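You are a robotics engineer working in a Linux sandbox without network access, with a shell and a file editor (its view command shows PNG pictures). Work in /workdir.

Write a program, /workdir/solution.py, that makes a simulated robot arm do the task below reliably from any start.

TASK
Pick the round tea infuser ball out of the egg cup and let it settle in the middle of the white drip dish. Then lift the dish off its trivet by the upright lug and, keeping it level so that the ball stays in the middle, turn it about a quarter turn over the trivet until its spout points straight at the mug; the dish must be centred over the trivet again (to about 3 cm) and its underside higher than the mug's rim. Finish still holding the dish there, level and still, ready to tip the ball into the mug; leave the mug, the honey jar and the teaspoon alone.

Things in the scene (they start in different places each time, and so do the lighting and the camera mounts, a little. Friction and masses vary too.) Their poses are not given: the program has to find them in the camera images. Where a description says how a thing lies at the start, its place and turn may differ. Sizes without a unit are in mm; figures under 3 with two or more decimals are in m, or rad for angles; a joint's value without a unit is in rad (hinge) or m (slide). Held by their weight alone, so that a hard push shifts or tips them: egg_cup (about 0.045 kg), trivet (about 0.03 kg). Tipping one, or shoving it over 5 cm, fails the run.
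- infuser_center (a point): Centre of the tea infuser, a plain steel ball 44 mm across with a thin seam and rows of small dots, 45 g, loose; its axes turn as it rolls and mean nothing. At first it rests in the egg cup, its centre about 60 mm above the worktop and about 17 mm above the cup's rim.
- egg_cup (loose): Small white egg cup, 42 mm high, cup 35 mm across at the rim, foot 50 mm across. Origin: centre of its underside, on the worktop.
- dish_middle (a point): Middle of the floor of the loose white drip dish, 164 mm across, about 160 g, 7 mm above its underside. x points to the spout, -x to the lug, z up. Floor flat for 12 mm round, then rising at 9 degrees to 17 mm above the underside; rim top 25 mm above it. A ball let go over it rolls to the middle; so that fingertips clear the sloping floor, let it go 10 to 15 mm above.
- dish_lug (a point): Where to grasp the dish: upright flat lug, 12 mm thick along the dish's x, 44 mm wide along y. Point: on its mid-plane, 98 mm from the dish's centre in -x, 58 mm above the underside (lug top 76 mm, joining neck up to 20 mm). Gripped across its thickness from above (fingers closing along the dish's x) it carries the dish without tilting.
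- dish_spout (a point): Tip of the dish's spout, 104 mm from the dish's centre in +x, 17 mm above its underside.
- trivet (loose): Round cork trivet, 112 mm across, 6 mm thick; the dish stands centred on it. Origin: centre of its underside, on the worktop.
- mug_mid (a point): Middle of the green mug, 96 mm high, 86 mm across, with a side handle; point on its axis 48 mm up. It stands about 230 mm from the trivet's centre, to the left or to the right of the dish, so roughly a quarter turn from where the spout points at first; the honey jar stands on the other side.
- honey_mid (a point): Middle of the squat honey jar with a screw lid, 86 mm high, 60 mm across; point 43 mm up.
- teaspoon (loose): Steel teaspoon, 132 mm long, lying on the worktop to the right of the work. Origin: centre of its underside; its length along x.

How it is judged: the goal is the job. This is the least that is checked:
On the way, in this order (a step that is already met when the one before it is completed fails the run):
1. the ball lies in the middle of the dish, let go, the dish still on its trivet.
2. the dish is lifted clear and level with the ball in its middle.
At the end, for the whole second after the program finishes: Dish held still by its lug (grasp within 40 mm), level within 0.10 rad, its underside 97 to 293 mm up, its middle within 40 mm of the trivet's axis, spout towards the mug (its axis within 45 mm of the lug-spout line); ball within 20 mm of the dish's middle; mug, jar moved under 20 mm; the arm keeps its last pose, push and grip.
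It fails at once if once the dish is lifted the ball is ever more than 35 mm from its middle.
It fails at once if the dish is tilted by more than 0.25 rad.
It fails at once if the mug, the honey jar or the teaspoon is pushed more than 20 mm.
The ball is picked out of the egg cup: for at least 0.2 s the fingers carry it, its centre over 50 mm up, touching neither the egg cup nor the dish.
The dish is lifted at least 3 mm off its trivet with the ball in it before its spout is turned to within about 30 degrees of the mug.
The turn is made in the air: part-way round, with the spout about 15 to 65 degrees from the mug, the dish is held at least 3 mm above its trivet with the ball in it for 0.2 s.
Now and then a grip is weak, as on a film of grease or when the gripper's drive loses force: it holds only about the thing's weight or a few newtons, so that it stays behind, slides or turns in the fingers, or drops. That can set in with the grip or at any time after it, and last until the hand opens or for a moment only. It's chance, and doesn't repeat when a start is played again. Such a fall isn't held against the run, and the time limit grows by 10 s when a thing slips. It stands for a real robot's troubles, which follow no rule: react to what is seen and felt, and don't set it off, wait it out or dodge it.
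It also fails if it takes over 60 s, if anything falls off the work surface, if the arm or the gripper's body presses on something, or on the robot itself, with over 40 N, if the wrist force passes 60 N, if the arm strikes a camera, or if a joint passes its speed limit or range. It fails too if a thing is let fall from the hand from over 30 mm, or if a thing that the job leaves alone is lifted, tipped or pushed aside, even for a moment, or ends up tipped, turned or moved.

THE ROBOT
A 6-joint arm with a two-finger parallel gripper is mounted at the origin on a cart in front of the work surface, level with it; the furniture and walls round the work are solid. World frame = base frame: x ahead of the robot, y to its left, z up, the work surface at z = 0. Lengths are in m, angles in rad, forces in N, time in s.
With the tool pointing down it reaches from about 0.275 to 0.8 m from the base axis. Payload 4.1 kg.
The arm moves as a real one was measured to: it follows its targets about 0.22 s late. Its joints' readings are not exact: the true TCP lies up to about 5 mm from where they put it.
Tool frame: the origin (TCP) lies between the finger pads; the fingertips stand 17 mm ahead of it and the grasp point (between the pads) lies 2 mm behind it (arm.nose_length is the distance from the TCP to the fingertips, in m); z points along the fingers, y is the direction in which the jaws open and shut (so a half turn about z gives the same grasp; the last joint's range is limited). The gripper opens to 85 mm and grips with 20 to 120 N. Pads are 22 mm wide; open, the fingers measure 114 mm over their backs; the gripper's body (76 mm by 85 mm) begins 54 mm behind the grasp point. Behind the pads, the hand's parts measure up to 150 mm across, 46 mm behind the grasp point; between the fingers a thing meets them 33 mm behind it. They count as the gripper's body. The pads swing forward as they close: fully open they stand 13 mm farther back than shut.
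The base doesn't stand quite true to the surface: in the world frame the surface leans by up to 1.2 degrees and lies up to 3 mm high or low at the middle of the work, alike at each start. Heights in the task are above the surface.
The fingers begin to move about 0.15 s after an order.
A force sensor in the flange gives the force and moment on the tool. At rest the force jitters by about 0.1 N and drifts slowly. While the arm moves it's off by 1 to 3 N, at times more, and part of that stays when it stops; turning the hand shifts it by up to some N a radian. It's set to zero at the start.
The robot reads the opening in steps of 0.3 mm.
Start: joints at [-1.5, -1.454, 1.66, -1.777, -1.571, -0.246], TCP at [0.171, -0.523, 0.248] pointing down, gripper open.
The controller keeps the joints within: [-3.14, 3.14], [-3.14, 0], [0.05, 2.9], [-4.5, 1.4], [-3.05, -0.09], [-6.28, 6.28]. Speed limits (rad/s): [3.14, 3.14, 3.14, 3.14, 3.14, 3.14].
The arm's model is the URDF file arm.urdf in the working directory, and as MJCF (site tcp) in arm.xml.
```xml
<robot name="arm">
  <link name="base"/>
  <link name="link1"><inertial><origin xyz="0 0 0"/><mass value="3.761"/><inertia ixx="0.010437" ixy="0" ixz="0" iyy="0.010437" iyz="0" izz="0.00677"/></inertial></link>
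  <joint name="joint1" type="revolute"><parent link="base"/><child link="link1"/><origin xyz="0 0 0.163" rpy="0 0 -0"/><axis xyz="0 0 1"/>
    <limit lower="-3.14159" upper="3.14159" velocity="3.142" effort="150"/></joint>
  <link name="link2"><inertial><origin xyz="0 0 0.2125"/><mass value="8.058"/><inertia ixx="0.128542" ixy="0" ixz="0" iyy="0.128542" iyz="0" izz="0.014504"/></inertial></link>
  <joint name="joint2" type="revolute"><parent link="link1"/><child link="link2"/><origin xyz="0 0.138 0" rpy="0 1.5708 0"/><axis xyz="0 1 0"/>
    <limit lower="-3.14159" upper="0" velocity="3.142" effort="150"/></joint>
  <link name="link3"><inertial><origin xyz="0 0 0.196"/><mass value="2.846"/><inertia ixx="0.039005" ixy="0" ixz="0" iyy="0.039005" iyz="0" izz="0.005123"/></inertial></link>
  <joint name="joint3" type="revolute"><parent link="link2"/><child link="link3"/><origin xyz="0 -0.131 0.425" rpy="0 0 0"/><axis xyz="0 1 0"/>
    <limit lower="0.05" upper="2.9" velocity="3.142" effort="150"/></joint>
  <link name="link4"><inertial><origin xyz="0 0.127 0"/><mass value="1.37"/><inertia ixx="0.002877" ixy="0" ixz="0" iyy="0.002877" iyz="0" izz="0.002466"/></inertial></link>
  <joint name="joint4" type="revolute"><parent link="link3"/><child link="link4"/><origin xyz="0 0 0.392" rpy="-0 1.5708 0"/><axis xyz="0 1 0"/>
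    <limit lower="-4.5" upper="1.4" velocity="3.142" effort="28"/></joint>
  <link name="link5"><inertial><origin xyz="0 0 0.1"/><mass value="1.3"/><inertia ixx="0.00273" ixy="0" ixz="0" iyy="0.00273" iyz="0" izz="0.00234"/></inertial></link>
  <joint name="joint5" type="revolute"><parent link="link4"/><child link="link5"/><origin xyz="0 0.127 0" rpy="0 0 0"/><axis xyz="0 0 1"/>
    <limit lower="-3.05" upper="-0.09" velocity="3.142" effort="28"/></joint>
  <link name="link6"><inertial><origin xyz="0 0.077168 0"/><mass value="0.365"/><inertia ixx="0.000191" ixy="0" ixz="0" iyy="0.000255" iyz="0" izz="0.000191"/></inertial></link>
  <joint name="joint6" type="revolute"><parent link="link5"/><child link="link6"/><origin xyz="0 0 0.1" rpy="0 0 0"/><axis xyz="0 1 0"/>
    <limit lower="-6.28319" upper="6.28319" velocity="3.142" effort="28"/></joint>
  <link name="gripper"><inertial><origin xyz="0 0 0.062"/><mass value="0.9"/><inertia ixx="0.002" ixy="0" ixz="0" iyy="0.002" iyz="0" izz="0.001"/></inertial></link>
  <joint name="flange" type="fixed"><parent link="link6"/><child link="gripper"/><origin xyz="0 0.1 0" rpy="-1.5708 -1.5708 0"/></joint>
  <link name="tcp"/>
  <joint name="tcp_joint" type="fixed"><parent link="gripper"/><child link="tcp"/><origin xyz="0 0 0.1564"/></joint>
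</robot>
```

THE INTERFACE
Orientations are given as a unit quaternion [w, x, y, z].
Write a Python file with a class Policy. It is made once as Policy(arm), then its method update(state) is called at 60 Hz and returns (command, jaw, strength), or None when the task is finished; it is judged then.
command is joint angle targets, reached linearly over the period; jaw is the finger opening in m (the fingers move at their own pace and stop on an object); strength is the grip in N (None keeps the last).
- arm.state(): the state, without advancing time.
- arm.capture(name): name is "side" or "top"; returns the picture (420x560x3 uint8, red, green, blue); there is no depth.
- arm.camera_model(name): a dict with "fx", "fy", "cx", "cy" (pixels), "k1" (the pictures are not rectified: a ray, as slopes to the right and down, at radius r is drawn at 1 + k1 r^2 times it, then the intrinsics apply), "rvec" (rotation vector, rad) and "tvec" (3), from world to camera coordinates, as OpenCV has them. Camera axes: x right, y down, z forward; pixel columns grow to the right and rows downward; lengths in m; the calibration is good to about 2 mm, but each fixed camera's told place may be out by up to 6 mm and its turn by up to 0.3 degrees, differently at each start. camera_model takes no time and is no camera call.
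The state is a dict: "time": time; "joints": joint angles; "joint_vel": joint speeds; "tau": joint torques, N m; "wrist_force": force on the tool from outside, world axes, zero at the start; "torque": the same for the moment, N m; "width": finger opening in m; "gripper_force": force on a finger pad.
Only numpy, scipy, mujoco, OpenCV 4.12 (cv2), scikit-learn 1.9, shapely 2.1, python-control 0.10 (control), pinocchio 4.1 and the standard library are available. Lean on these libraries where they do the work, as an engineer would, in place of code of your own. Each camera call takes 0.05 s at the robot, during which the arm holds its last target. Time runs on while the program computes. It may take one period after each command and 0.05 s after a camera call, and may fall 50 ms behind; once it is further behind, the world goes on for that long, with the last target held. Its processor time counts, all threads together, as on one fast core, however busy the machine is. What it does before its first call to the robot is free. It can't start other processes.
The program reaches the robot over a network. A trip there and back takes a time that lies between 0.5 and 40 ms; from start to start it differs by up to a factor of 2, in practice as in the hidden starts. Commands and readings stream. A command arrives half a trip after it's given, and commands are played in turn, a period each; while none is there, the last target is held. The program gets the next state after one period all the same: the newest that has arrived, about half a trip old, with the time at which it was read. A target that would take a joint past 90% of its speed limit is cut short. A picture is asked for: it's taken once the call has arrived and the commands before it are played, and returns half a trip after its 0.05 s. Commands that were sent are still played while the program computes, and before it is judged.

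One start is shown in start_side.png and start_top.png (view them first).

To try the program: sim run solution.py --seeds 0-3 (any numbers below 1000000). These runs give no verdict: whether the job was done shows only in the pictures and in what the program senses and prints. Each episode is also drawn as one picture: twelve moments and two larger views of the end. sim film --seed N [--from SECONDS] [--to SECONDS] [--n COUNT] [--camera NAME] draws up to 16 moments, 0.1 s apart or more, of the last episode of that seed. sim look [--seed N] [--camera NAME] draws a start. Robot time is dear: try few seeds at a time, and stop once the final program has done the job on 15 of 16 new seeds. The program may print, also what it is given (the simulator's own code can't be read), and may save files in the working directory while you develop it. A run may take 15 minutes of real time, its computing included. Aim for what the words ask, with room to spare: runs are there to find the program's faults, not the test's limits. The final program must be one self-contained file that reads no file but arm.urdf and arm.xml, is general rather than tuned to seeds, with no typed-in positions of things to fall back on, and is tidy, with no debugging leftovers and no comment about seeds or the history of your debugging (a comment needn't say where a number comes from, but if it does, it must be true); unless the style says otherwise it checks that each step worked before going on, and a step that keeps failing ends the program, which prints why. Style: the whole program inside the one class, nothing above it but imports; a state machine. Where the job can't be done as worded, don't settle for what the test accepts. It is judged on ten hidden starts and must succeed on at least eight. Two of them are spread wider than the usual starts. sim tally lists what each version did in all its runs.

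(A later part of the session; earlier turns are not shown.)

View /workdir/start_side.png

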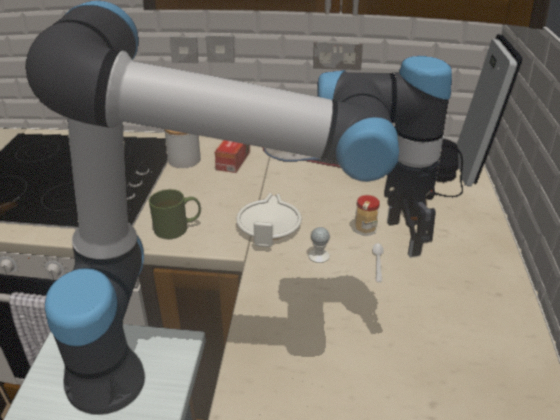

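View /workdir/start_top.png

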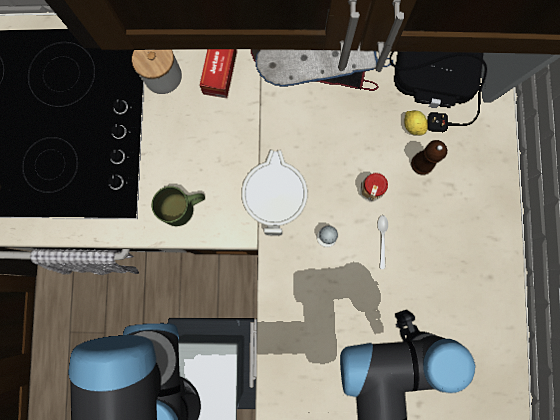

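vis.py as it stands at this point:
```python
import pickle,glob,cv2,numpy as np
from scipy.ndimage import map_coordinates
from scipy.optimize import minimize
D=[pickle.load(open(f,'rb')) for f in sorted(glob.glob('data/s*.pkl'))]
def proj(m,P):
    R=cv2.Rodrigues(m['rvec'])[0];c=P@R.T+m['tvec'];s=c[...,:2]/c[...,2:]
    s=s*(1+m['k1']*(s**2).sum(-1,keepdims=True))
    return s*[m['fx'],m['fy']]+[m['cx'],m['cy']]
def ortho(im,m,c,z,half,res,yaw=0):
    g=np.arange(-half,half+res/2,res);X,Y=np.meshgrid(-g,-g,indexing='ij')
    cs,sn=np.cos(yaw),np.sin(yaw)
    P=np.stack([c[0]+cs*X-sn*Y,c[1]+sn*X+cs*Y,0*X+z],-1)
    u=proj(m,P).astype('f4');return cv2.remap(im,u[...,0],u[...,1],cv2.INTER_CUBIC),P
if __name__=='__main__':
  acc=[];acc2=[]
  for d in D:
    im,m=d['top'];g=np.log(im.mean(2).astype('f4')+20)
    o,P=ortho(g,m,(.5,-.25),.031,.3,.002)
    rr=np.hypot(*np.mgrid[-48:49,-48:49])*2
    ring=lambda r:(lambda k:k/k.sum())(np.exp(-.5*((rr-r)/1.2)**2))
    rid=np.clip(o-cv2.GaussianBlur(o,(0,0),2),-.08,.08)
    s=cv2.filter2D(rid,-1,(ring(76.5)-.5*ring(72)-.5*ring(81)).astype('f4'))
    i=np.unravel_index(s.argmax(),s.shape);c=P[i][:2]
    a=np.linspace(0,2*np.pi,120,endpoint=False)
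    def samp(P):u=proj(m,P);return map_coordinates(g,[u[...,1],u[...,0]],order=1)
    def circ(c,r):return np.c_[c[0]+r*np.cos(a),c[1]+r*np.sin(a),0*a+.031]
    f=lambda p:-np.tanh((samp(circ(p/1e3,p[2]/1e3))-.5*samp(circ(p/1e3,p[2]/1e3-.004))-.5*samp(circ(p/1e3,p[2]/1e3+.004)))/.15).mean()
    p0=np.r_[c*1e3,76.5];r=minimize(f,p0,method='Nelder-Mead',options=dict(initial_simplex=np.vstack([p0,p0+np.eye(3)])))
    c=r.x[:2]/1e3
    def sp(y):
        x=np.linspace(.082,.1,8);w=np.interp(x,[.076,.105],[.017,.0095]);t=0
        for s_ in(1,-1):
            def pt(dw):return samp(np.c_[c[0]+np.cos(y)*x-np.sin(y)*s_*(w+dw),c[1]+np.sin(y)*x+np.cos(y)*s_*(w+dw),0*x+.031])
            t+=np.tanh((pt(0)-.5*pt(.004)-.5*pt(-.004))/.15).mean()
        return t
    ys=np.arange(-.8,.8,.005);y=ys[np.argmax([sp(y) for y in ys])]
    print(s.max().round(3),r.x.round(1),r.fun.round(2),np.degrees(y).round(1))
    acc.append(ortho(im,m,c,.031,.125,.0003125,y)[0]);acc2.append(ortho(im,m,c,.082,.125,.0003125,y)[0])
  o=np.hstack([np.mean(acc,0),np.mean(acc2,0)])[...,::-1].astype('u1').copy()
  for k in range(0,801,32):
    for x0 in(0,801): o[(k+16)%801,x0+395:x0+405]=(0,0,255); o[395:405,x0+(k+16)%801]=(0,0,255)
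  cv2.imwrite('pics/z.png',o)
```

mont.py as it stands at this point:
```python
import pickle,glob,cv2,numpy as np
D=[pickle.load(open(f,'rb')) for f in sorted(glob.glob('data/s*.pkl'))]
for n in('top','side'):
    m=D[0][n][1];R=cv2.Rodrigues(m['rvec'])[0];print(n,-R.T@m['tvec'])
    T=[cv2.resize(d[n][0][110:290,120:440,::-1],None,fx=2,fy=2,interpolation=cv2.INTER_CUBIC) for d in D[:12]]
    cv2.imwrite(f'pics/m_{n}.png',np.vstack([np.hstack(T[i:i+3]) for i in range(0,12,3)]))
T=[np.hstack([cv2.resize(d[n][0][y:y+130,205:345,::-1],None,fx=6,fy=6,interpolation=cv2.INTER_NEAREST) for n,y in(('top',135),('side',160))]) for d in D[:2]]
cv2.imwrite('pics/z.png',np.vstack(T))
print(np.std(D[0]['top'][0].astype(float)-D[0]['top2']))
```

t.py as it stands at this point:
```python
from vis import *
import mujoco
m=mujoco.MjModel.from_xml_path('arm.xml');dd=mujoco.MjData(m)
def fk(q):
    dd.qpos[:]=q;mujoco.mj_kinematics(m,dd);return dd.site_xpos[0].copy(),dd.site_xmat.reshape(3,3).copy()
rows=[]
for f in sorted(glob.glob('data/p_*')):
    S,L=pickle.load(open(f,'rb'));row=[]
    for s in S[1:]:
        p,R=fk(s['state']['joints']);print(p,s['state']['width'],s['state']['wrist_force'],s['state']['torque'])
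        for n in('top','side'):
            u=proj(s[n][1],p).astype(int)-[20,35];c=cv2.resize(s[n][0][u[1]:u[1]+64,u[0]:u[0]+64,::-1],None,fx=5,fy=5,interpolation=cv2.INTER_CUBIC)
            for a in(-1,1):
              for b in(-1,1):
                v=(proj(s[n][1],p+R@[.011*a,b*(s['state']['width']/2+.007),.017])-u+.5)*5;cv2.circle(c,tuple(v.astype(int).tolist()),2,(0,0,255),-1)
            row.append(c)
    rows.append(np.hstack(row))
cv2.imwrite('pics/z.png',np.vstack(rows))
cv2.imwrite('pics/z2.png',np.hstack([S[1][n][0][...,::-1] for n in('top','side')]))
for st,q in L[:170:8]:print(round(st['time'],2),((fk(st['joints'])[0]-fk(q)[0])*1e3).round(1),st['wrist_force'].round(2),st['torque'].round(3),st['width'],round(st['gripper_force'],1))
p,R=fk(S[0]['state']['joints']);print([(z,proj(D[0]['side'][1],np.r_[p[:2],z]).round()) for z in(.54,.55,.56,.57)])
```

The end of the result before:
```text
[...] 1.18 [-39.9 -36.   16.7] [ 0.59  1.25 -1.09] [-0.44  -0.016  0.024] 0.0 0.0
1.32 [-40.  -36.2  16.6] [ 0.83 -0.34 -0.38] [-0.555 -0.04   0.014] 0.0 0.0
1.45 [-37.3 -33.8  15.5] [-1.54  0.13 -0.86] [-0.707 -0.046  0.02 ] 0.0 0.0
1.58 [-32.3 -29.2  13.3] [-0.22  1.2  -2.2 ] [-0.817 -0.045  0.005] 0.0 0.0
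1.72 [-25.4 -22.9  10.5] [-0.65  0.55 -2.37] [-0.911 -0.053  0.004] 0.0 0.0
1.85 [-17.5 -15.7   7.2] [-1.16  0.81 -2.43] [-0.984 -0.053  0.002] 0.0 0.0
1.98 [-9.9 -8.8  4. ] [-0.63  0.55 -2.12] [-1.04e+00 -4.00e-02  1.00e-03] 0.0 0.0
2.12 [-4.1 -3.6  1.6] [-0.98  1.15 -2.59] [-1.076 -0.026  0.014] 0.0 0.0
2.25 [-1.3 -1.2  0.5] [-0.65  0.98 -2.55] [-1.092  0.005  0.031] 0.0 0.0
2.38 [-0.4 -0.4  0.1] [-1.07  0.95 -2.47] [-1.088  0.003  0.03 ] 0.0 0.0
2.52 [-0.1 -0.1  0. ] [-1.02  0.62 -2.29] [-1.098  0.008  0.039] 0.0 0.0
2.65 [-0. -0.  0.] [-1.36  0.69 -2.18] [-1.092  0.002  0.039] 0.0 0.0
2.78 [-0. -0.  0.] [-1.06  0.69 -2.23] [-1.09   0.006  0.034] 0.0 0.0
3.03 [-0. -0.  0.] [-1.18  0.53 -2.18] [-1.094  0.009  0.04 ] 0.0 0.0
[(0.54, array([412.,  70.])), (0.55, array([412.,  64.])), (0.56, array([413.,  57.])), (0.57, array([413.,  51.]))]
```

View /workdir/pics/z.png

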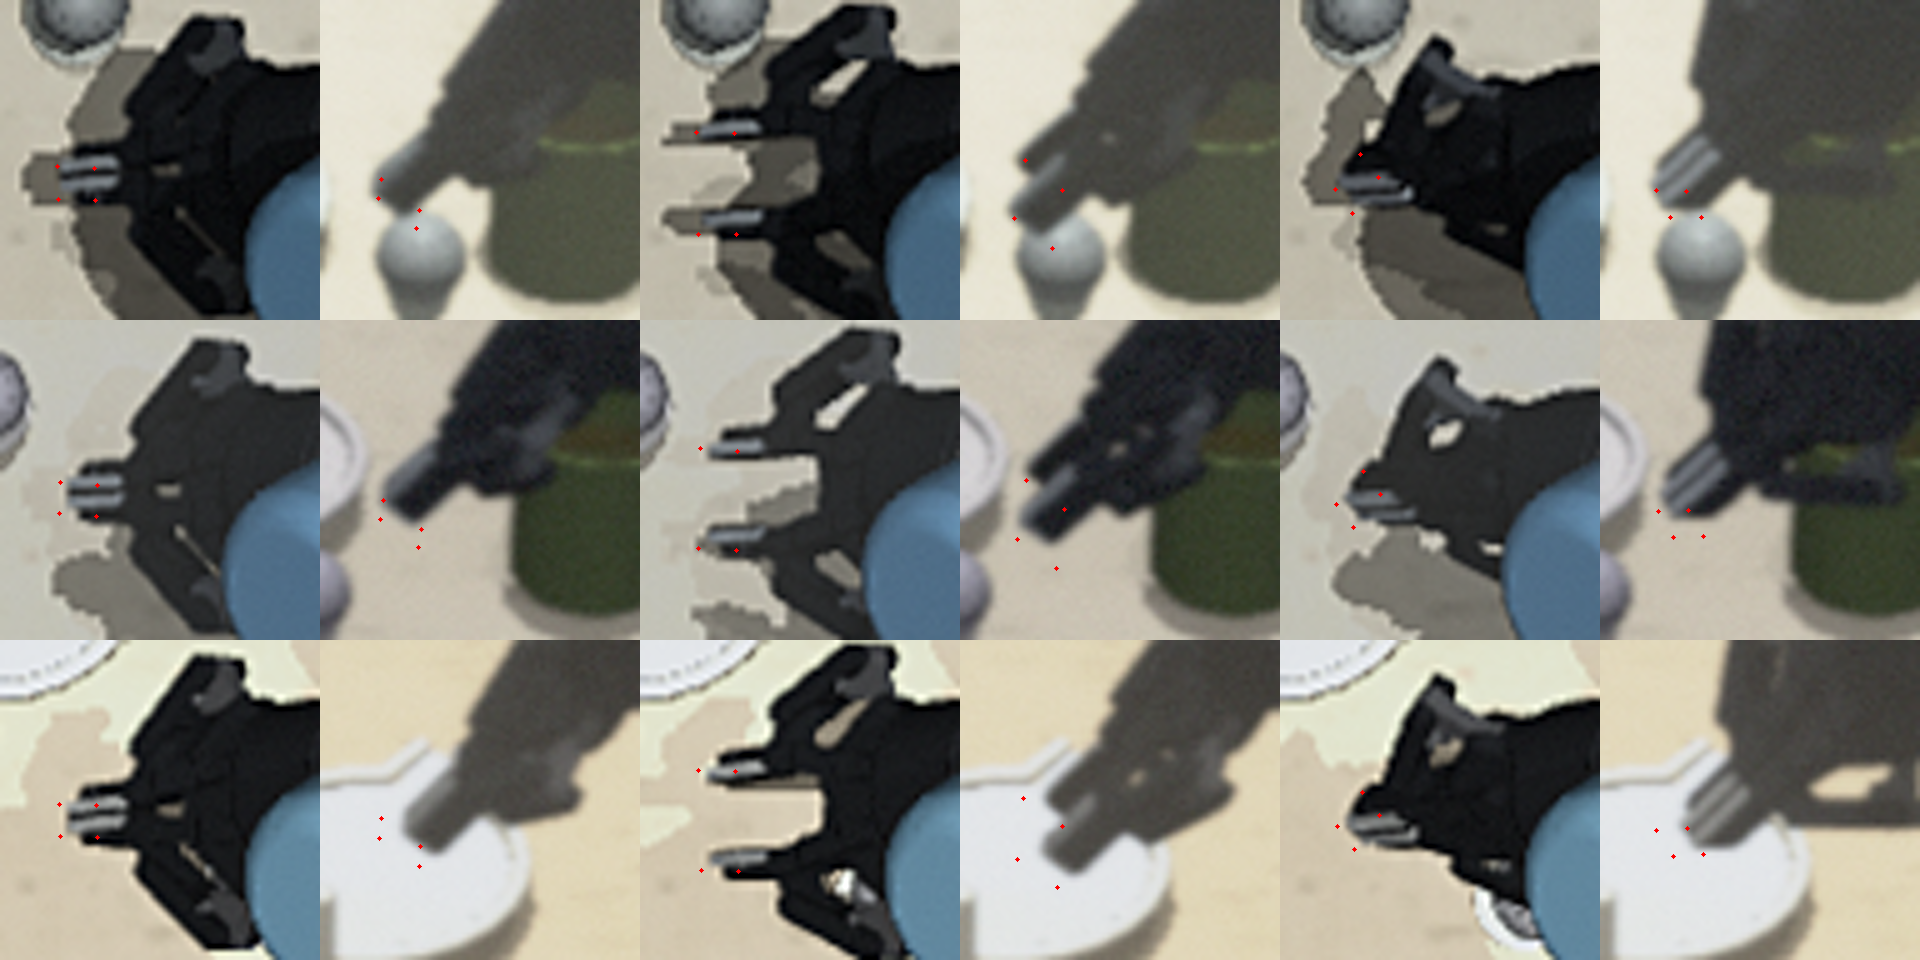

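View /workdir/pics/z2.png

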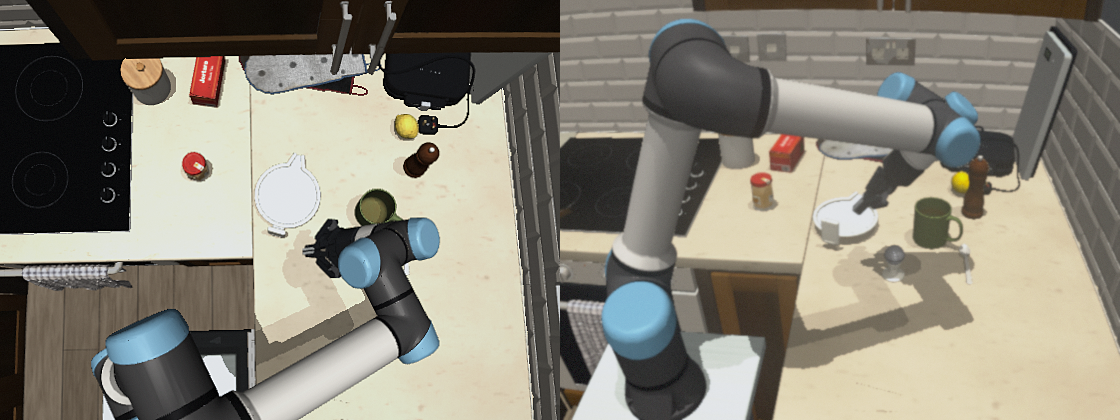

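```bash
cd /workdir; cat > solution.py <<'E'
import itertools

import cv2
import mujoco
import numpy as np
from scipy.ndimage import map_coordinates
from scipy.optimize import minimize
from scipy.spatial.transform import Rotation


class Policy:
    """Puts the infuser ball in the drip dish, then lifts the dish and aims it at the mug.

    A state machine: each state is a generator that yields once per control period
    and returns the name of the next state.

        survey -> calibrate -> pick_ball -> place_ball -> inspect
               -> grasp_lug -> lift_dish -> turn_dish -> verify -> done

    A lost ball leads to inspect, a slipping dish to set_down and then to inspect,
    which looks at the scene afresh and chooses the step to take up again.
    """

    RATE = 60
    MAX_TRIES = 4
    UP = np.array([0.0, 0.0, 1.0])

    # Sizes of things (m). Heights on the dish count from its underside.
    BALL_RADIUS = 0.022
    BALL_IN_CUP = 0.059
    CUP_HEIGHT = 0.042
    TRIVET_HEIGHT = 0.006
    FLOOR_HEIGHT = 0.007
    RIM_HEIGHT = 0.025
    RIM_RADIUS = 0.0765         # middle line of the rim's top
    RIM_HALF_WIDTH = 0.003
    LUG_X = -0.098
    LUG_TOP = 0.076
    LUG_THICKNESS = 0.012
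    MUG_HEIGHT = 0.096
    MUG_RIM_RADIUS = 0.041
    JAR_HEIGHT = 0.086
    PAD_HALF_WIDTH = 0.011
    PAD_LENGTH = 0.0375
    PAD_THICKNESS = 0.0075

    # How the job is done (m, rad, N).
    TRAVEL_HEIGHT = 0.130       # of the TCP: fingertips and ball pass over everything
    SHOW_HEIGHT = 0.150
    SHOW_TILT = 0.7             # shows the pads to both cameras
    BALL_OPENING = 0.070
    BALL_GRIP = 30.0
    BALL_GRASP_OFFSET = 0.002   # TCP above the ball's centre
    RELEASE_GAP = 0.012
    LUG_OPENING = 0.046
    LUG_GRIP = 100.0
    LIGHT_GRIP = 20.0
    LUG_GRASP_HEIGHT = 0.054
    LUG_LEAN = 0.17             # leaves the wrist clear of the wall cabinet after the turn
    HOLD_HEIGHT = 0.122         # of the dish's underside
    BUMP_FORCE = 12.0

    def __init__(self, arm):
        self.arm = arm
        self.model = mujoco.MjModel.from_xml_path("arm.xml")
        self.data = mujoco.MjData(self.model)
        cv2.setNumThreads(1)
        self.dish_edges = self.model_dish_edges()

        self.cameras = {name: dict(arm.camera_model(name)) for name in ("top", "side")}
        for camera in self.cameras.values():
            camera["R"] = Rotation.from_rotvec(camera["rvec"]).as_matrix()
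        self.sensed = arm.state()
        self.target = np.array(self.sensed["joints"])
        self.home = self.forward(self.target)
        self.jaw, self.strength = self.BALL_OPENING, self.BALL_GRIP

        self.pictures = {}
        self.surface = 0.0          # height of the worktop in the arm's frame
        self.dish = self.dish_yaw = self.ball = self.mug = None
        self.trivet = self.cup = self.rest_yaw = self.clutter = None
        self.dish_in_hand = None    # (centre of the underside, turn) in the tool frame
        self.grip_width = self.empty_torque = None

        self.states = {state.__name__: state for state in (
            self.survey, self.calibrate, self.pick_ball, self.place_ball, self.inspect,
            self.grasp_lug, self.lift_dish, self.turn_dish, self.verify, self.set_down)}
        self.failures = {}
        self.state = "survey"
        self.activity = self.survey()

    def update(self, state):
        self.sensed = state
        while self.state in self.states:
            try:
                next(self.activity)
                return self.target, self.jaw, self.strength
            except StopIteration as finished:
                self.state = finished.value
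                if self.state in self.states:
                    self.activity = self.states[self.state]()
        return None

    def say(self, text):
        print(f"{self.sensed['time']:5.1f} s  {self.state}: {text}")

    def retry(self, reason, next_state):
        """Counts a failure of the current state; gives up if it keeps failing."""
        self.failures[self.state] = self.failures.get(self.state, 0) + 1
        if self.failures[self.state] >= self.MAX_TRIES:
            self.say(f"giving up after {self.MAX_TRIES} failures: {reason}")
            return "failed"
        self.say(f"{reason}; going to {next_state}")
        return next_state

    # ------------------------------------------------------------------ states

    def survey(self):
        """Finds the dish, the mug and the ball from the start pose."""
        yield
        self.look()
        missing = self.locate_all()
        if missing:
            return self.retry(f"can't find the {missing}", "survey")
        return "calibrate"

    def calibrate(self):
        """Shows the shut fingers to the cameras, to bring both into the arm's own frame."""
        start_pictures = dict(self.pictures)
        shift = 0.01 * self.failures.get("calibrate", 0)
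        backdrop = self.dish + [0.02, shift, self.RIM_HEIGHT]
        tip = self.on_level("side", self.project("side", backdrop), self.SHOW_HEIGHT)
        turn = Rotation.from_euler("x", self.SHOW_TILT) * self.pointing_down(np.pi)
        self.jaw = 0.0
        yield from self.move(tip - turn.apply([0, 0, self.arm.nose_length]), turn, 1.8)
        yield from self.settle()
        self.look()
        offsets = {name: self.find_finger_offset(name) for name in self.cameras}
        self.pictures = start_pictures
        self.jaw = self.BALL_OPENING
        if any(offset is None for offset in offsets.values()):
            return self.retry("can't make out the finger pads", "calibrate")
        for name, offset in offsets.items():
            self.cameras[name]["tvec"] = self.cameras[name]["tvec"] + offset
        missing = self.locate_all()
        if missing:
            self.say(f"giving up: lost the {missing} after correcting the cameras")
            return "failed"
        self.say(f"dish {self.dish.round(4)} heading {self.dish_yaw:.2f}, "
                 f"ball {self.ball.round(4)}, mug {self.mug.round(4)}")
        return "pick_ball"

    def pick_ball(self):
        """Grips the ball from above, wherever it lies, and lifts it."""
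        grasp = self.ball + self.BALL_GRASP_OFFSET * self.UP
        turn = self.roomiest_grasp(grasp)
        self.jaw, self.strength = self.BALL_OPENING, self.BALL_GRIP
        yield from self.travel(grasp, turn)
        if (yield from self.descend(grasp, turn, 1.1)):
            return self.retry("touched something on the way down to the ball", "inspect")
        yield from self.close(self.BALL_GRIP)
        if self.ball_lost():
            return self.retry("the fingers didn't close on the ball", "inspect")
        if (yield from self.move(self.over(grasp), turn, 0.9, self.ball_lost)):
            return self.retry("the ball slipped out while being lifted", "inspect")
        return "place_ball"

    def place_ball(self):
        """Carries the ball to the middle of the dish and lets it go just above the floor."""
        release = self.dish + self.UP * (self.FLOOR_HEIGHT + self.RELEASE_GAP
                                         + self.BALL_RADIUS + self.BALL_GRASP_OFFSET)
        turn = self.roomiest_grasp(release)
        if (yield from self.travel(release, turn, 0.13, self.ball_lost)):
            return self.retry("the ball slipped out on the way", "inspect")
        yield from self.descend(release, turn, 1.1)
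        if self.ball_lost():
            return self.retry("the ball slipped out over the dish", "inspect")
        yield from self.open(self.BALL_OPENING)
        return "inspect"

    def inspect(self):
        """Clears the view, finds the dish and the ball at rest, and chooses the next step."""
        position, turn = self.forward(self.target)
        if position[2] < self.over(position)[2] - 0.002:
            yield from self.move(self.over(position), turn, 0.8)
        if np.linalg.norm(position - self.home[0]) > 0.01:
            yield from self.move(*self.home, 1.6)
        yield from self.wait(0.2)
        self.look()
        if not self.locate_dish():
            return self.retry("can't find the dish", "inspect")
        for _ in range(10):
            if not self.locate_ball():
                return self.retry("can't find the ball", "inspect")
            before = self.ball
            yield from self.wait(0.25)
            self.look()
            if self.locate_ball() and np.linalg.norm((self.ball - before)[:2]) < 0.002:
                break
        else:
            return self.retry("the ball doesn't come to rest", "inspect")
        off_middle = np.linalg.norm((self.ball - self.dish)[:2])
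        self.say(f"dish {self.dish.round(4)} heading {self.dish_yaw:.2f}, "
                 f"ball {1000 * off_middle:.0f} mm from its middle")
        return "grasp_lug" if off_middle < 0.016 else "pick_ball"

    def grasp_lug(self):
        """Grips the lug across its thickness, the hand leaning a little towards the mug."""
        heading = Rotation.from_euler("z", self.dish_yaw)
        grasp = self.dish + heading.apply([self.LUG_X, 0, self.LUG_GRASP_HEIGHT])
        lean = -self.LUG_LEAN * np.sign(self.wrap(self.mug_bearing() - self.rest_yaw))
        turn = heading * Rotation.from_euler("x", lean) * self.pointing_down(np.pi)
        self.jaw = self.LUG_OPENING
        yield from self.travel(grasp, turn)
        if (yield from self.descend(grasp, turn, 1.1)):
            return self.retry("touched something on the way down to the lug", "inspect")
        self.empty_torque = yield from self.mean_torque()
        yield from self.close(self.LUG_GRIP)
        self.grip_width = self.sensed["width"]
        self.dish_in_hand = (turn.inv().apply(self.dish - grasp), turn.inv() * heading)
        if abs(self.grip_width - self.LUG_THICKNESS) > 0.004:
            yield from self.open(self.LUG_OPENING)
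            return self.retry("the fingers didn't close on the lug", "inspect")
        return "lift_dish"

    def lift_dish(self):
        """Lifts the dish just off the trivet, checks how it hangs, and lifts it fully."""
        trouble = yield from self.carry(self.dish + 0.015 * self.UP, self.dish_yaw, 0.8)
        trouble = trouble or (yield from self.check_dish())
        top = np.append(self.dish[:2], self.surface + self.HOLD_HEIGHT)
        trouble = trouble or (yield from self.carry(top, self.dish_yaw, 1.5))
        return self.retry(trouble, "set_down") if trouble else "turn_dish"

    def turn_dish(self):
        """Turns the dish about the trivet's axis, so that the ball feels no side force."""
        centre = np.append(self.trivet, self.surface + self.HOLD_HEIGHT)
        trouble = yield from self.carry(centre, self.mug_bearing(), 3.0)
        return self.retry(trouble, "set_down") if trouble else "verify"

    def verify(self):
        """Checks the final pose and the ball in the side picture."""
        trouble = yield from self.check_dish()
        return self.retry(trouble, "set_down") if trouble else "done"

    def set_down(self):
        yield from self.wait(1.0)
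        return "failed"

    # ------------------------------------------------------------------ checks

    def ball_lost(self):
        return abs(self.sensed["width"] - 2 * self.BALL_RADIUS) > 0.006

    def dish_slipping(self):
        if abs(self.sensed["width"] - self.grip_width) > 0.003:
            return "the lug has moved in the fingers"
        return None

    def check_dish(self):
        yield from self.settle()
        yield from self.wait(0.3)
        self.look()
        return None

    # ------------------------------------------------------------------ motion

    def forward(self, joints):
        self.data.qpos[:] = joints
        mujoco.mj_kinematics(self.model, self.data)
        site = self.data.site("tcp")
        return site.xpos.copy(), Rotation.from_matrix(site.xmat.reshape(3, 3))

    def inverse(self, position, turn):
        """Joint angles for a pose close to that of the current target."""
        joints, jacobian = self.target.copy(), np.zeros((6, 6))
        for _ in range(2):
            at, facing = self.forward(joints)
            mujoco.mj_comPos(self.model, self.data)
            mujoco.mj_jacSite(self.model, self.data, jacobian[:3], jacobian[3:], 0)
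            error = np.concatenate([position - at, (turn * facing.inv()).as_rotvec()])
            joints += np.linalg.solve(jacobian.T @ jacobian + 1e-5 * np.eye(6), jacobian.T @ error)
        return np.clip(joints, *self.model.jnt_range.T)

    @staticmethod
    def pointing_down(jaw_heading):
        return Rotation.from_euler("yz", [np.pi, jaw_heading - np.pi / 2])

    @staticmethod
    def wrap(angle):
        return (angle + np.pi) % (2 * np.pi) - np.pi

    def over(self, point):
        return np.append(point[:2], self.surface + self.TRAVEL_HEIGHT)

    def mug_bearing(self):
        dx, dy = self.mug - self.trivet
        return np.arctan2(dy, dx)

    def wait(self, seconds):
        for _ in range(round(seconds * self.RATE)):
            yield

    def settle(self, watch=None):
        """Waits for the arm to catch up with its target; stops early on what watch reports."""
        for _ in range(self.RATE):
            alarm = watch and watch()
            if alarm or np.abs(self.sensed["joints"] - self.target).max() < 5e-4:
                return alarm
            yield
        return None

    def move(self, position, turn, seconds, watch=None, pivot=(0, 0, 0)):
        """Minimum-jerk move in which the tool-frame point pivot goes straight to position.

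        Stops as soon as watch reports something, and returns that.
        """
        start, facing = self.forward(self.target)
        start = start + facing.apply(pivot)
        swing = (turn * facing.inv()).as_rotvec()
        for t in np.linspace(0, 1, round(seconds * self.RATE) + 1)[1:]:
            alarm = watch and watch()
            if alarm:
                return alarm
            s = t ** 3 * (10 - 15 * t + 6 * t * t)
            now = Rotation.from_rotvec(s * swing) * facing
            self.target = self.inverse(start + s * (position - start) - now.apply(pivot), now)
            yield
        return None

    def travel(self, point, turn, speed=0.28, watch=None):
        """Moves to travel height over a point."""
        start, facing = self.forward(self.target)
        seconds = max(0.6, np.linalg.norm(self.over(point) - start) / speed,
                      (turn * facing.inv()).magnitude() / 1.0)
        return (yield from self.move(self.over(point), turn, seconds, watch))

    def descend(self, position, turn, seconds, pivot=(0, 0, 0), limit=BUMP_FORCE):
        """Moves down and settles; on meeting something, holds there and returns True."""
        free = np.array(self.sensed["wrist_force"])

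        def bumped():
            return np.linalg.norm(self.sensed["wrist_force"] - free) > limit

        if ((yield from self.move(position, turn, seconds, bumped, pivot))
                or (yield from self.settle(bumped))):
            self.target = np.array(self.sensed["joints"])
            return True
        return False

    def carry(self, centre, yaw, seconds):
        """Moves the held dish, level, to a place and heading; returns what went wrong."""
        pivot, dish_turn = self.dish_in_hand
        turn = Rotation.from_euler("z", yaw) * dish_turn.inv()
        return (yield from self.move(centre, turn, seconds, self.dish_slipping, pivot))

    def close(self, strength):
        """Shuts the fingers and waits until they have stopped."""
        self.jaw, self.strength = 0.0, strength
        yield from self.wait(0.35)
        for _ in range(10):
            width = self.sensed["width"]
            yield from self.wait(0.15)
            if abs(self.sensed["width"] - width) < 0.0005:
                break

    def open(self, width):
        self.jaw = width
        for _ in range(self.RATE):
            if self.sensed["width"] > width - 0.003:
                break
            yield

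    def mean_torque(self):
        samples = []
        for _ in range(8):
            samples.append(self.sensed["torque"])
            yield
        return np.mean(samples, axis=0)

    def roomiest_grasp(self, grasp):
        """The downward hand pose at grasp whose open fingers keep farthest from other things."""
        dish = Rotation.from_euler("z", self.dish_yaw)
        rim = np.vstack([self.circle(0.082, 48), [0.104, 0, 0]]) + self.RIM_HEIGHT * self.UP
        lug = list(itertools.product((self.LUG_X - 0.006, self.LUG_X + 0.006),
                                     np.linspace(-0.022, 0.022, 5), [self.LUG_TOP]))
        points = [self.clutter, self.dish + dish.apply(np.vstack([rim, lug]))]
        if np.linalg.norm(grasp[:2] - self.cup) > 0.015:
            points.append(self.circle(0.025, 16) + [*self.cup, self.surface + self.CUP_HEIGHT])
        points = np.vstack(points) - grasp
        points = points[points[:, 2] > -0.022]
        # The hand's outline widens from the pads to the knuckles and the body.
        half_span = np.interp(points[:, 2], [0.010, 0.040], [self.BALL_OPENING / 2 + 0.015, 0.075])
        half_width = np.interp(points[:, 2], [0.010, 0.040, 0.050], [0.012, 0.020, 0.038])
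        jaw_axis = self.forward(self.target)[1].apply([0, 1, 0])
        current = np.arctan2(jaw_axis[1], jaw_axis[0])

        def merit(heading):
            local = np.abs(Rotation.from_euler("z", -heading).apply(points))
            gaps = np.maximum(local[:, 0] - half_span, local[:, 1] - half_width)
            return gaps.min(initial=0.025) - 0.002 * abs(self.wrap(heading - current))

        return self.pointing_down(max(np.pi + np.radians(np.arange(-90, 90, 10)), key=merit))

    # ------------------------------------------------------------------ camera geometry

    def look(self):
        self.pictures = {name: self.arm.capture(name).astype(np.float32) for name in self.cameras}

    def project(self, name, points):
        camera = self.cameras[name]
        local = points @ camera["R"].T + camera["tvec"]
        slopes = local[..., :2] / local[..., 2:]
        slopes = slopes * (1 + camera["k1"] * (slopes ** 2).sum(-1, keepdims=True))
        return slopes * [camera["fx"], camera["fy"]] + [camera["cx"], camera["cy"]]

    def eye(self, name):
        return -self.cameras[name]["R"].T @ self.cameras[name]["tvec"]

    def on_level(self, name, pixel, height):
        """The point at a given height that is seen at a pixel."""
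        camera = self.cameras[name]
        matrix = np.array([[camera["fx"], 0, camera["cx"]], [0, camera["fy"], camera["cy"]], [0, 0, 1]])
        slopes = cv2.undistortPoints(np.reshape(pixel, (1, 1, 2)), matrix,
                                     np.array([camera["k1"], 0, 0, 0]))
        ray, eye = camera["R"].T @ np.append(slopes, 1), self.eye(name)
        return eye + ray * (height - eye[2]) / ray[2]

    def plan_view(self, height):
        """The top picture of the arm's reach, redrawn at 2 mm a pixel on a level plane.

        Returns the picture and the world point of each of its pixels.
        """
        x, y = np.meshgrid(np.arange(0.15, 0.85, 0.002), np.arange(-0.72, 0.24, 0.002), indexing="ij")
        points = np.stack([x, y, np.full_like(x, height)], axis=-1)
        pixels = self.project("top", points).astype(np.float32)
        view = cv2.remap(self.pictures["top"], pixels, None, cv2.INTER_LINEAR,
                         borderMode=cv2.BORDER_REPLICATE)
        return view, points

    @staticmethod
    def circle(radius, count):
        angles = np.linspace(0, 2 * np.pi, count, endpoint=False)
        return radius * np.column_stack([np.cos(angles), np.sin(angles), np.zeros(count)])

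    @staticmethod
    def ring_response(image, radius, offset):
        """How much brighter a ring about each pixel is than the rings on both sides of it."""
        reach = int(radius + offset + 3)
        distance = np.hypot(*np.mgrid[-reach:reach + 1, -reach:reach + 1])
        rings = [np.exp(-((distance - radius - k * offset) / 0.9) ** 2) for k in (-1, 0, 1)]
        inner, middle, outer = (ring / ring.sum() for ring in rings)
        return cv2.filter2D(image, -1, (middle - (inner + outer) / 2).astype(np.float32))

    # ------------------------------------------------------------------ edge fitting
    # An edge model is an array (n, 3, 3). Each entry holds a point on the edge, the edge's
    # direction there, and a direction across it that leads to its brighter side.

    @staticmethod
    def straight_edge(start, end, bright, count):
        along = np.subtract(end, start) / np.linalg.norm(np.subtract(end, start))
        return np.array([[point, along, bright] for point in np.linspace(start, end, count)])

    @staticmethod
    def placed(edges, position, turn):
        edges = edges @ turn.as_matrix().T
        edges[:, 0] += position
        return edges

    def contrast(self, name, grey, edges):
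        """Relative brightness step across each edge point, with strong steps compressed."""
        pixels = self.project(name, edges[:, :1] + 1e-3 * edges * [[0], [1], [1]])
        at, along, bright = pixels[:, 0], pixels[:, 1] - pixels[:, 0], pixels[:, 2] - pixels[:, 0]
        across = along[:, ::-1] * [1, -1] / np.linalg.norm(along, axis=1, keepdims=True)
        across *= np.sign((across * bright).sum(1, keepdims=True))
        light, dark = (map_coordinates(grey, (at + side * across).T[::-1], order=1, mode="nearest")
                       for side in (1, -1))
        return np.arcsinh((light - dark) / 0.08)

    def grey(self, name):
        """The picture's brightness, as a share of that of its bright parts."""
        grey = cv2.GaussianBlur(self.pictures[name].mean(axis=2), (0, 0), 0.6)
        return grey / np.percentile(grey[::4, ::4], 90)

    @staticmethod
    def best_fit(score, starts, steps):
        """Climbs from the best of several starts; returns the parameters and their score."""
        start = np.array(max(starts, key=lambda values: score(np.array(values))))
        simplex = np.vstack([np.zeros(len(steps)), np.eye(len(steps))])
        result = minimize(lambda u: -score(start + u * steps), simplex[0], method="Nelder-Mead",
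                          options={"initial_simplex": simplex, "xatol": 0.04, "fatol": 1e-3})
        return start + result.x * steps, -result.fun

    def model_dish_edges(self):
        """Both sides of the bright top of the rim and of the spout's walls, in the dish's frame."""
        radial = self.circle(1.0, 60)
        radial = radial[radial[:, 0] < 0.95]
        parts = []
        for side in (-1, 1):
            offset = side * self.RIM_HALF_WIDTH
            points = radial * (self.RIM_RADIUS + offset) + self.RIM_HEIGHT * self.UP
            parts.append(np.stack([points, np.cross(self.UP, radial), -side * radial], axis=1))
            for wall in (-1, 1):
                parts.append(self.straight_edge([0.079, wall * 0.0165 + offset, self.RIM_HEIGHT],
                                                [0.102, wall * 0.0102 + offset, self.RIM_HEIGHT],
                                                [0, -side, 0], 6))
        return np.vstack(parts)

    def model_lug_edges(self):
        """Top and sides of the shaded outer face of the lug, in the dish's frame."""
        x, top = self.LUG_X - self.LUG_THICKNESS / 2, self.LUG_TOP - 0.001
        return np.vstack([self.straight_edge([x, -0.018, top], [x, 0.018, top], [1, 0, 1], 8)] + [
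            self.straight_edge([x, side * 0.022, 0.045], [x, side * 0.022, top - 0.005], [0, side, 0], 5)
            for side in (-1, 1)])

    def model_finger_edges(self, name, position, turn):
        """Edges of the shut pads that a camera sees whatever the light, in the tool frame."""
        tip, x, y = self.arm.nose_length, self.PAD_HALF_WIDTH, self.PAD_THICKNESS
        heel = tip - self.PAD_LENGTH
        eye = np.sign(turn.inv().apply(self.eye(name) - position))
        x, y = x * eye[0], y * eye[1]
        if name == "top":
            # The pads' light flanks, framed by the black fingers.
            parts = []
            for side in (-1, 1):
                inner, outer = side * 0.001, side * self.PAD_THICKNESS
                parts += [
                    self.straight_edge([x, inner, heel + 0.003], [x, inner, tip - 0.005], [0, side, 0], 8),
                    self.straight_edge([x, outer, heel + 0.003], [x, outer, tip - 0.015], [0, -side, 0], 6),
                    self.straight_edge([x, side * 0.003, heel], [x, side * 0.006, heel], [0, 0, 1], 6)]
            return np.vstack(parts)
        # The outline of the dark fingertips against the dish.
        return np.vstack([
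            self.straight_edge([x, -y, heel + 0.012], [x, -y, tip - 0.003], [x, -y, 0], 8),
            self.straight_edge([-x, y, heel + 0.012], [-x, y, tip - 0.003], [-x, y, 0], 8),
            self.straight_edge([-0.8 * x, y, tip], [0.8 * x, y, tip], [0, 0, 1], 10)])

    def ball_contrast(self, name, grey, centre, radius):
        """Brightness steps outwards across a circle about centre that faces the camera."""
        facing = Rotation.align_vectors([self.eye(name) - centre], [self.UP])[0]
        radial = self.circle(1.0, 32)
        edges = np.stack([radius * radial, np.cross(self.UP, radial), radial], axis=1)
        return self.contrast(name, grey, self.placed(edges, centre, facing))

    # ------------------------------------------------------------------ perception

    def find_finger_offset(self, name):
        """Where the fingers are seen, less where the joints put them, in camera axes."""
        position, turn = self.forward(self.sensed["joints"])
        edges = self.model_finger_edges(name, position, turn)
        grey, axes = self.grey(name), self.cameras[name]["R"][:2]

        def score(shift):
            steps = self.contrast(name, grey, self.placed(edges, position + shift @ axes, turn))
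            # Every part of the model has to match, so that no single strong edge can win.
            return steps.mean() + np.percentile(steps, 20)

        span = np.arange(-0.020, 0.0201, 0.002)
        shift, quality = self.best_fit(score, itertools.product(span, span), [0.001, 0.001])
        self.say(f"{name} camera is off by {(1000 * shift).round(1)} mm (match {quality:.1f})")
        return np.append(shift, 0) if quality > 1.5 else None

    def locate_all(self):
        """Takes in the untouched scene; returns the name of a thing that can't be found."""
        if not self.locate_dish():
            return "dish"
        self.trivet, self.rest_yaw = self.dish[:2], self.dish_yaw
        self.surface = self.dish[2] - self.TRIVET_HEIGHT
        if not self.locate_mug():
            return "mug"
        self.cup = None
        if not self.locate_ball():
            return "ball"
        self.cup = self.ball[:2]
        return None

    def locate_dish(self):
        """Finds the standing dish: the rim from above, then the whole pose in both pictures."""
        height = self.surface + self.TRIVET_HEIGHT
        view, points = self.plan_view(height + self.RIM_HEIGHT)
        level = np.log(view.mean(axis=2) + 20)
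        detail = np.clip(level - cv2.GaussianBlur(level, (0, 0), 2), -0.08, 0.08)
        response = self.ring_response(detail, self.RIM_RADIUS / 0.002, 2.25)
        x, y, _ = points[np.unravel_index(response.argmax(), response.shape)]
        greys = {name: self.grey(name) for name in self.cameras}
        edges = np.vstack([self.dish_edges, self.model_lug_edges()])

        def score(centre, yaw, names):
            placed = self.placed(edges, centre, Rotation.from_euler("z", yaw))
            return np.mean([self.contrast(name, greys[name], placed).mean() for name in names])

        (x, y, yaw), quality = self.best_fit(
            lambda p: score([p[0], p[1], height], p[2], ["top"]),
            [(x, y, yaw) for yaw in np.arange(-np.pi, np.pi, 0.03)], [0.001, 0.001, 0.015])
        if quality < 0.3:
            return False
        pixel = self.project("top", np.array([x, y, height]))
        pose, _ = self.best_fit(
            lambda p: score(p[:3], p[3], self.cameras),
            [(*self.on_level("top", pixel, height + dz), yaw) for dz in np.arange(-0.014, 0.015, 0.002)],
            [0.001, 0.001, 0.001, 0.01])
        self.dish, self.dish_yaw = pose[:3], pose[3]
        return True

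    def locate_mug(self):
        """Finds the mug by its green rim, and notes all that is green or red as in the way."""
        view, points = self.plan_view(self.surface + self.MUG_HEIGHT)
        red, green, blue = cv2.split(cv2.GaussianBlur(view, (0, 0), 0.8) + 10)
        greenness = np.minimum(green - red, green - blue).clip(0, 20)
        response = self.ring_response(greenness, self.MUG_RIM_RADIUS / 0.002, 4)
        distance = np.linalg.norm(points[..., :2] - self.trivet, axis=-1)
        response[(distance < 0.14) | (distance > 0.34)] = 0
        if response.max() < 3:
            return False
        self.mug = points[np.unravel_index(response.argmax(), response.shape)][:2]
        coloured = (greenness > 8) | (red > 1.6 * np.maximum(green, blue))
        self.clutter = points[::2, ::2][coloured[::2, ::2]]
        return True

    def resting_height(self, point):
        """Height of the centre of a ball that lies at rest over a point."""
        if self.cup is None or np.linalg.norm(point[:2] - self.cup) < 0.015:
            return self.surface + self.BALL_IN_CUP
        off_middle = np.linalg.norm((point - self.dish)[:2])
        if off_middle < self.RIM_RADIUS:
            floor = np.interp(off_middle, [0.012, 0.075], [self.FLOOR_HEIGHT, 0.017])
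            return self.dish[2] + floor + self.BALL_RADIUS
        return self.surface + self.BALL_RADIUS

    def locate_ball(self):
        """Finds the ball from above: a grey disc, darker than its ground, lighter in its middle."""
        view, points = self.plan_view(self.surface + 0.04)
        radius = np.hypot(*np.mgrid[-14:15, -14:15]) * 0.002 / self.BALL_RADIUS
        template = np.where(radius < 1, 0.8 - 0.4 * radius ** 2, 1.0).astype(np.float32)
        likeness = np.pad(cv2.matchTemplate(view.mean(axis=2), template, cv2.TM_CCOEFF_NORMED), 14)
        colour = cv2.blur(view, (11, 11)) + 10
        likeness[colour.max(axis=2) > 1.3 * colour.min(axis=2)] = 0
        peaks = (likeness == cv2.dilate(likeness, np.ones((11, 11)))) & (likeness > 0.3)
        grey = self.grey("top")

        def outline(centre):
            return self.ball_contrast("top", grey, centre, self.BALL_RADIUS).mean()

        found = []
        for point in points[peaks][np.argsort(-likeness[peaks])[:5]]:
            height = self.resting_height(point)
            start = self.on_level("top", self.project("top", point), height)
            place, edge = self.best_fit(lambda p: outline(np.append(p, height)), [start[:2]], [0.001, 0.001])
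            centre = np.append(place, height)
            shading = -np.median(self.ball_contrast("top", grey, centre, 0.6 * self.BALL_RADIUS))
            found.append((min(edge, 2 * shading), centre))
        quality, centre = max(found, key=lambda entry: entry[0], default=(0, None))
        if quality < 0.6:
            return False
        self.ball = centre
        return True
E
cat > off.py <<'E'
import pickle,glob,cv2,numpy as np,time,sys
from solution import Policy
from scipy.spatial.transform import Rotation
np.set_printoptions(suppress=True,precision=4,linewidth=170)
class Arm:
    nose_length=.017
    def __init__(s,d):s.d=d
    def capture(s,n):return s.d[n][0]
    def camera_model(s,n):return s.d[n][1]
    def state(s):return s.d['state']
def spy(P):
    P.q=[];bf=P.best_fit
    def f(*a):
        r=bf(*a);P.q.append(round(r[1],2));return r
    P.best_fit=f
def crop(P,n,c,pts,h=50,k=4):
    u=P.project(n,c).astype(int)-h;im=cv2.getRectSubPix(P.pictures[n].astype('u1'),(2*h+1,2*h+1),tuple((u+h).astype(float)))
    im=cv2.resize(im[...,::-1],None,fx=k,fy=k,interpolation=cv2.INTER_CUBIC)
    for v in (P.project(n,pts)-u+.5)*k: cv2.circle(im,tuple(v.astype(int).tolist()),1,(0,0,255),-1)
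    return im
def grid(T,n):
    T=T+[T[0]*0]*(-len(T)%n);return np.vstack([np.hstack(T[i:i+n]) for i in range(0,len(T),n)])
if __name__=='__main__':
  T=[]
  for f in sorted(glob.glob('data/s*.pkl')):
    P=Policy(Arm(pickle.load(open(f,'rb'))));spy(P);P.look();t=time.time();r=P.locate_all()
    g=P.grey('top')
    print(r,round(time.time()-t,2),P.dish,round(np.degrees(P.dish_yaw),1),P.ball,P.mug,round(np.linalg.norm(P.mug-P.trivet),3),np.array(P.q),-np.median(P.ball_contrast('top',g,P.ball,.0132)).round(2))
    v=P.pictures['top'];pts=np.vstack([P.placed(np.vstack([P.dish_edges,P.model_lug_edges()]),P.dish,Rotation.from_euler('z',P.dish_yaw))[:,0],P.ball+P.circle(.022,16),P.circle(.041,20)+[*P.mug,P.surface+.096]])
    T.append(crop(P,'top',P.dish,pts,120,2))
  cv2.imwrite('pics/z.png',grid(T,4));T=[]
  for f in sorted(glob.glob('data/p_*')):
    S,L=pickle.load(open(f,'rb'));P=Policy(Arm(S[1]));P.look();p,R=P.forward(P.sensed['joints'])
    for n in('top','side'):
        t=time.time();o=P.find_finger_offset(n);print(time.time()-t)
        if o is not None:P.cameras[n]['tvec']=P.cameras[n]['tvec']+o
        T.append(crop(P,n,p,P.placed(P.model_finger_edges(n,p,R),p,R)[:,0],20,10))
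    P.arm=Arm(S[0]);P.look();P.locate_all();g=P.grey('side');px=P.project('top',P.ball)
    print(P.dish,P.ball,P.best_fit(lambda p:P.ball_contrast('side',g,p[0]*np.array([0,1,0])+P.on_level('top',px,p[1]),.022).mean(),[(0,P.ball[2])],[.001,.001]))
  cv2.imwrite('pics/z2.png',grid(T,2))
E
python off.py
```

View /workdir/pics/z.png

View /workdir/pics/z2.png

```text
None 0.2 [ 0.5682 -0.2017 -0.01  ] -15.0 [ 0.4117 -0.3125  0.043 ] [ 0.516 -0.426] 0.23 [1.33 0.78 1.23 1.69 0.24 1.42 1.56] 0.65
None 0.18 [ 0.5601 -0.2804  0.0059] 12.1 [ 0.3962 -0.2353  0.0589] [ 0.53  -0.032] 0.25 [1.59 0.82 1.66 1.77 1.91 1.45 0.23] 1.16
Traceback (most recent call last):
  File "/workdir/off.py", line 28, in <module>
    print(r,round(time.time()-t,2),P.dish,round(np.degrees(P.dish_yaw),1),P.ball,P.mug,round(np.linalg.norm(P.mug-P.trivet),3),np.array(P.q),-np.median(P.ball_contrast('top',g,P.ball,.0132)).round(2))
                                                                                                                                                        ~~~~~~~~~~~~~~~^^^^^^^^^^^^^^^^^^^^^^
  File "/workdir/solution.py", line 539, in ball_contrast
    facing = Rotation.align_vectors([self.eye(name) - centre], [self.UP])[0]
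                                     ~~~~~~~~~~~~~~~^~~~~~~~
TypeError: unsupported operand type(s) for -: 'float' and 'NoneType'
```

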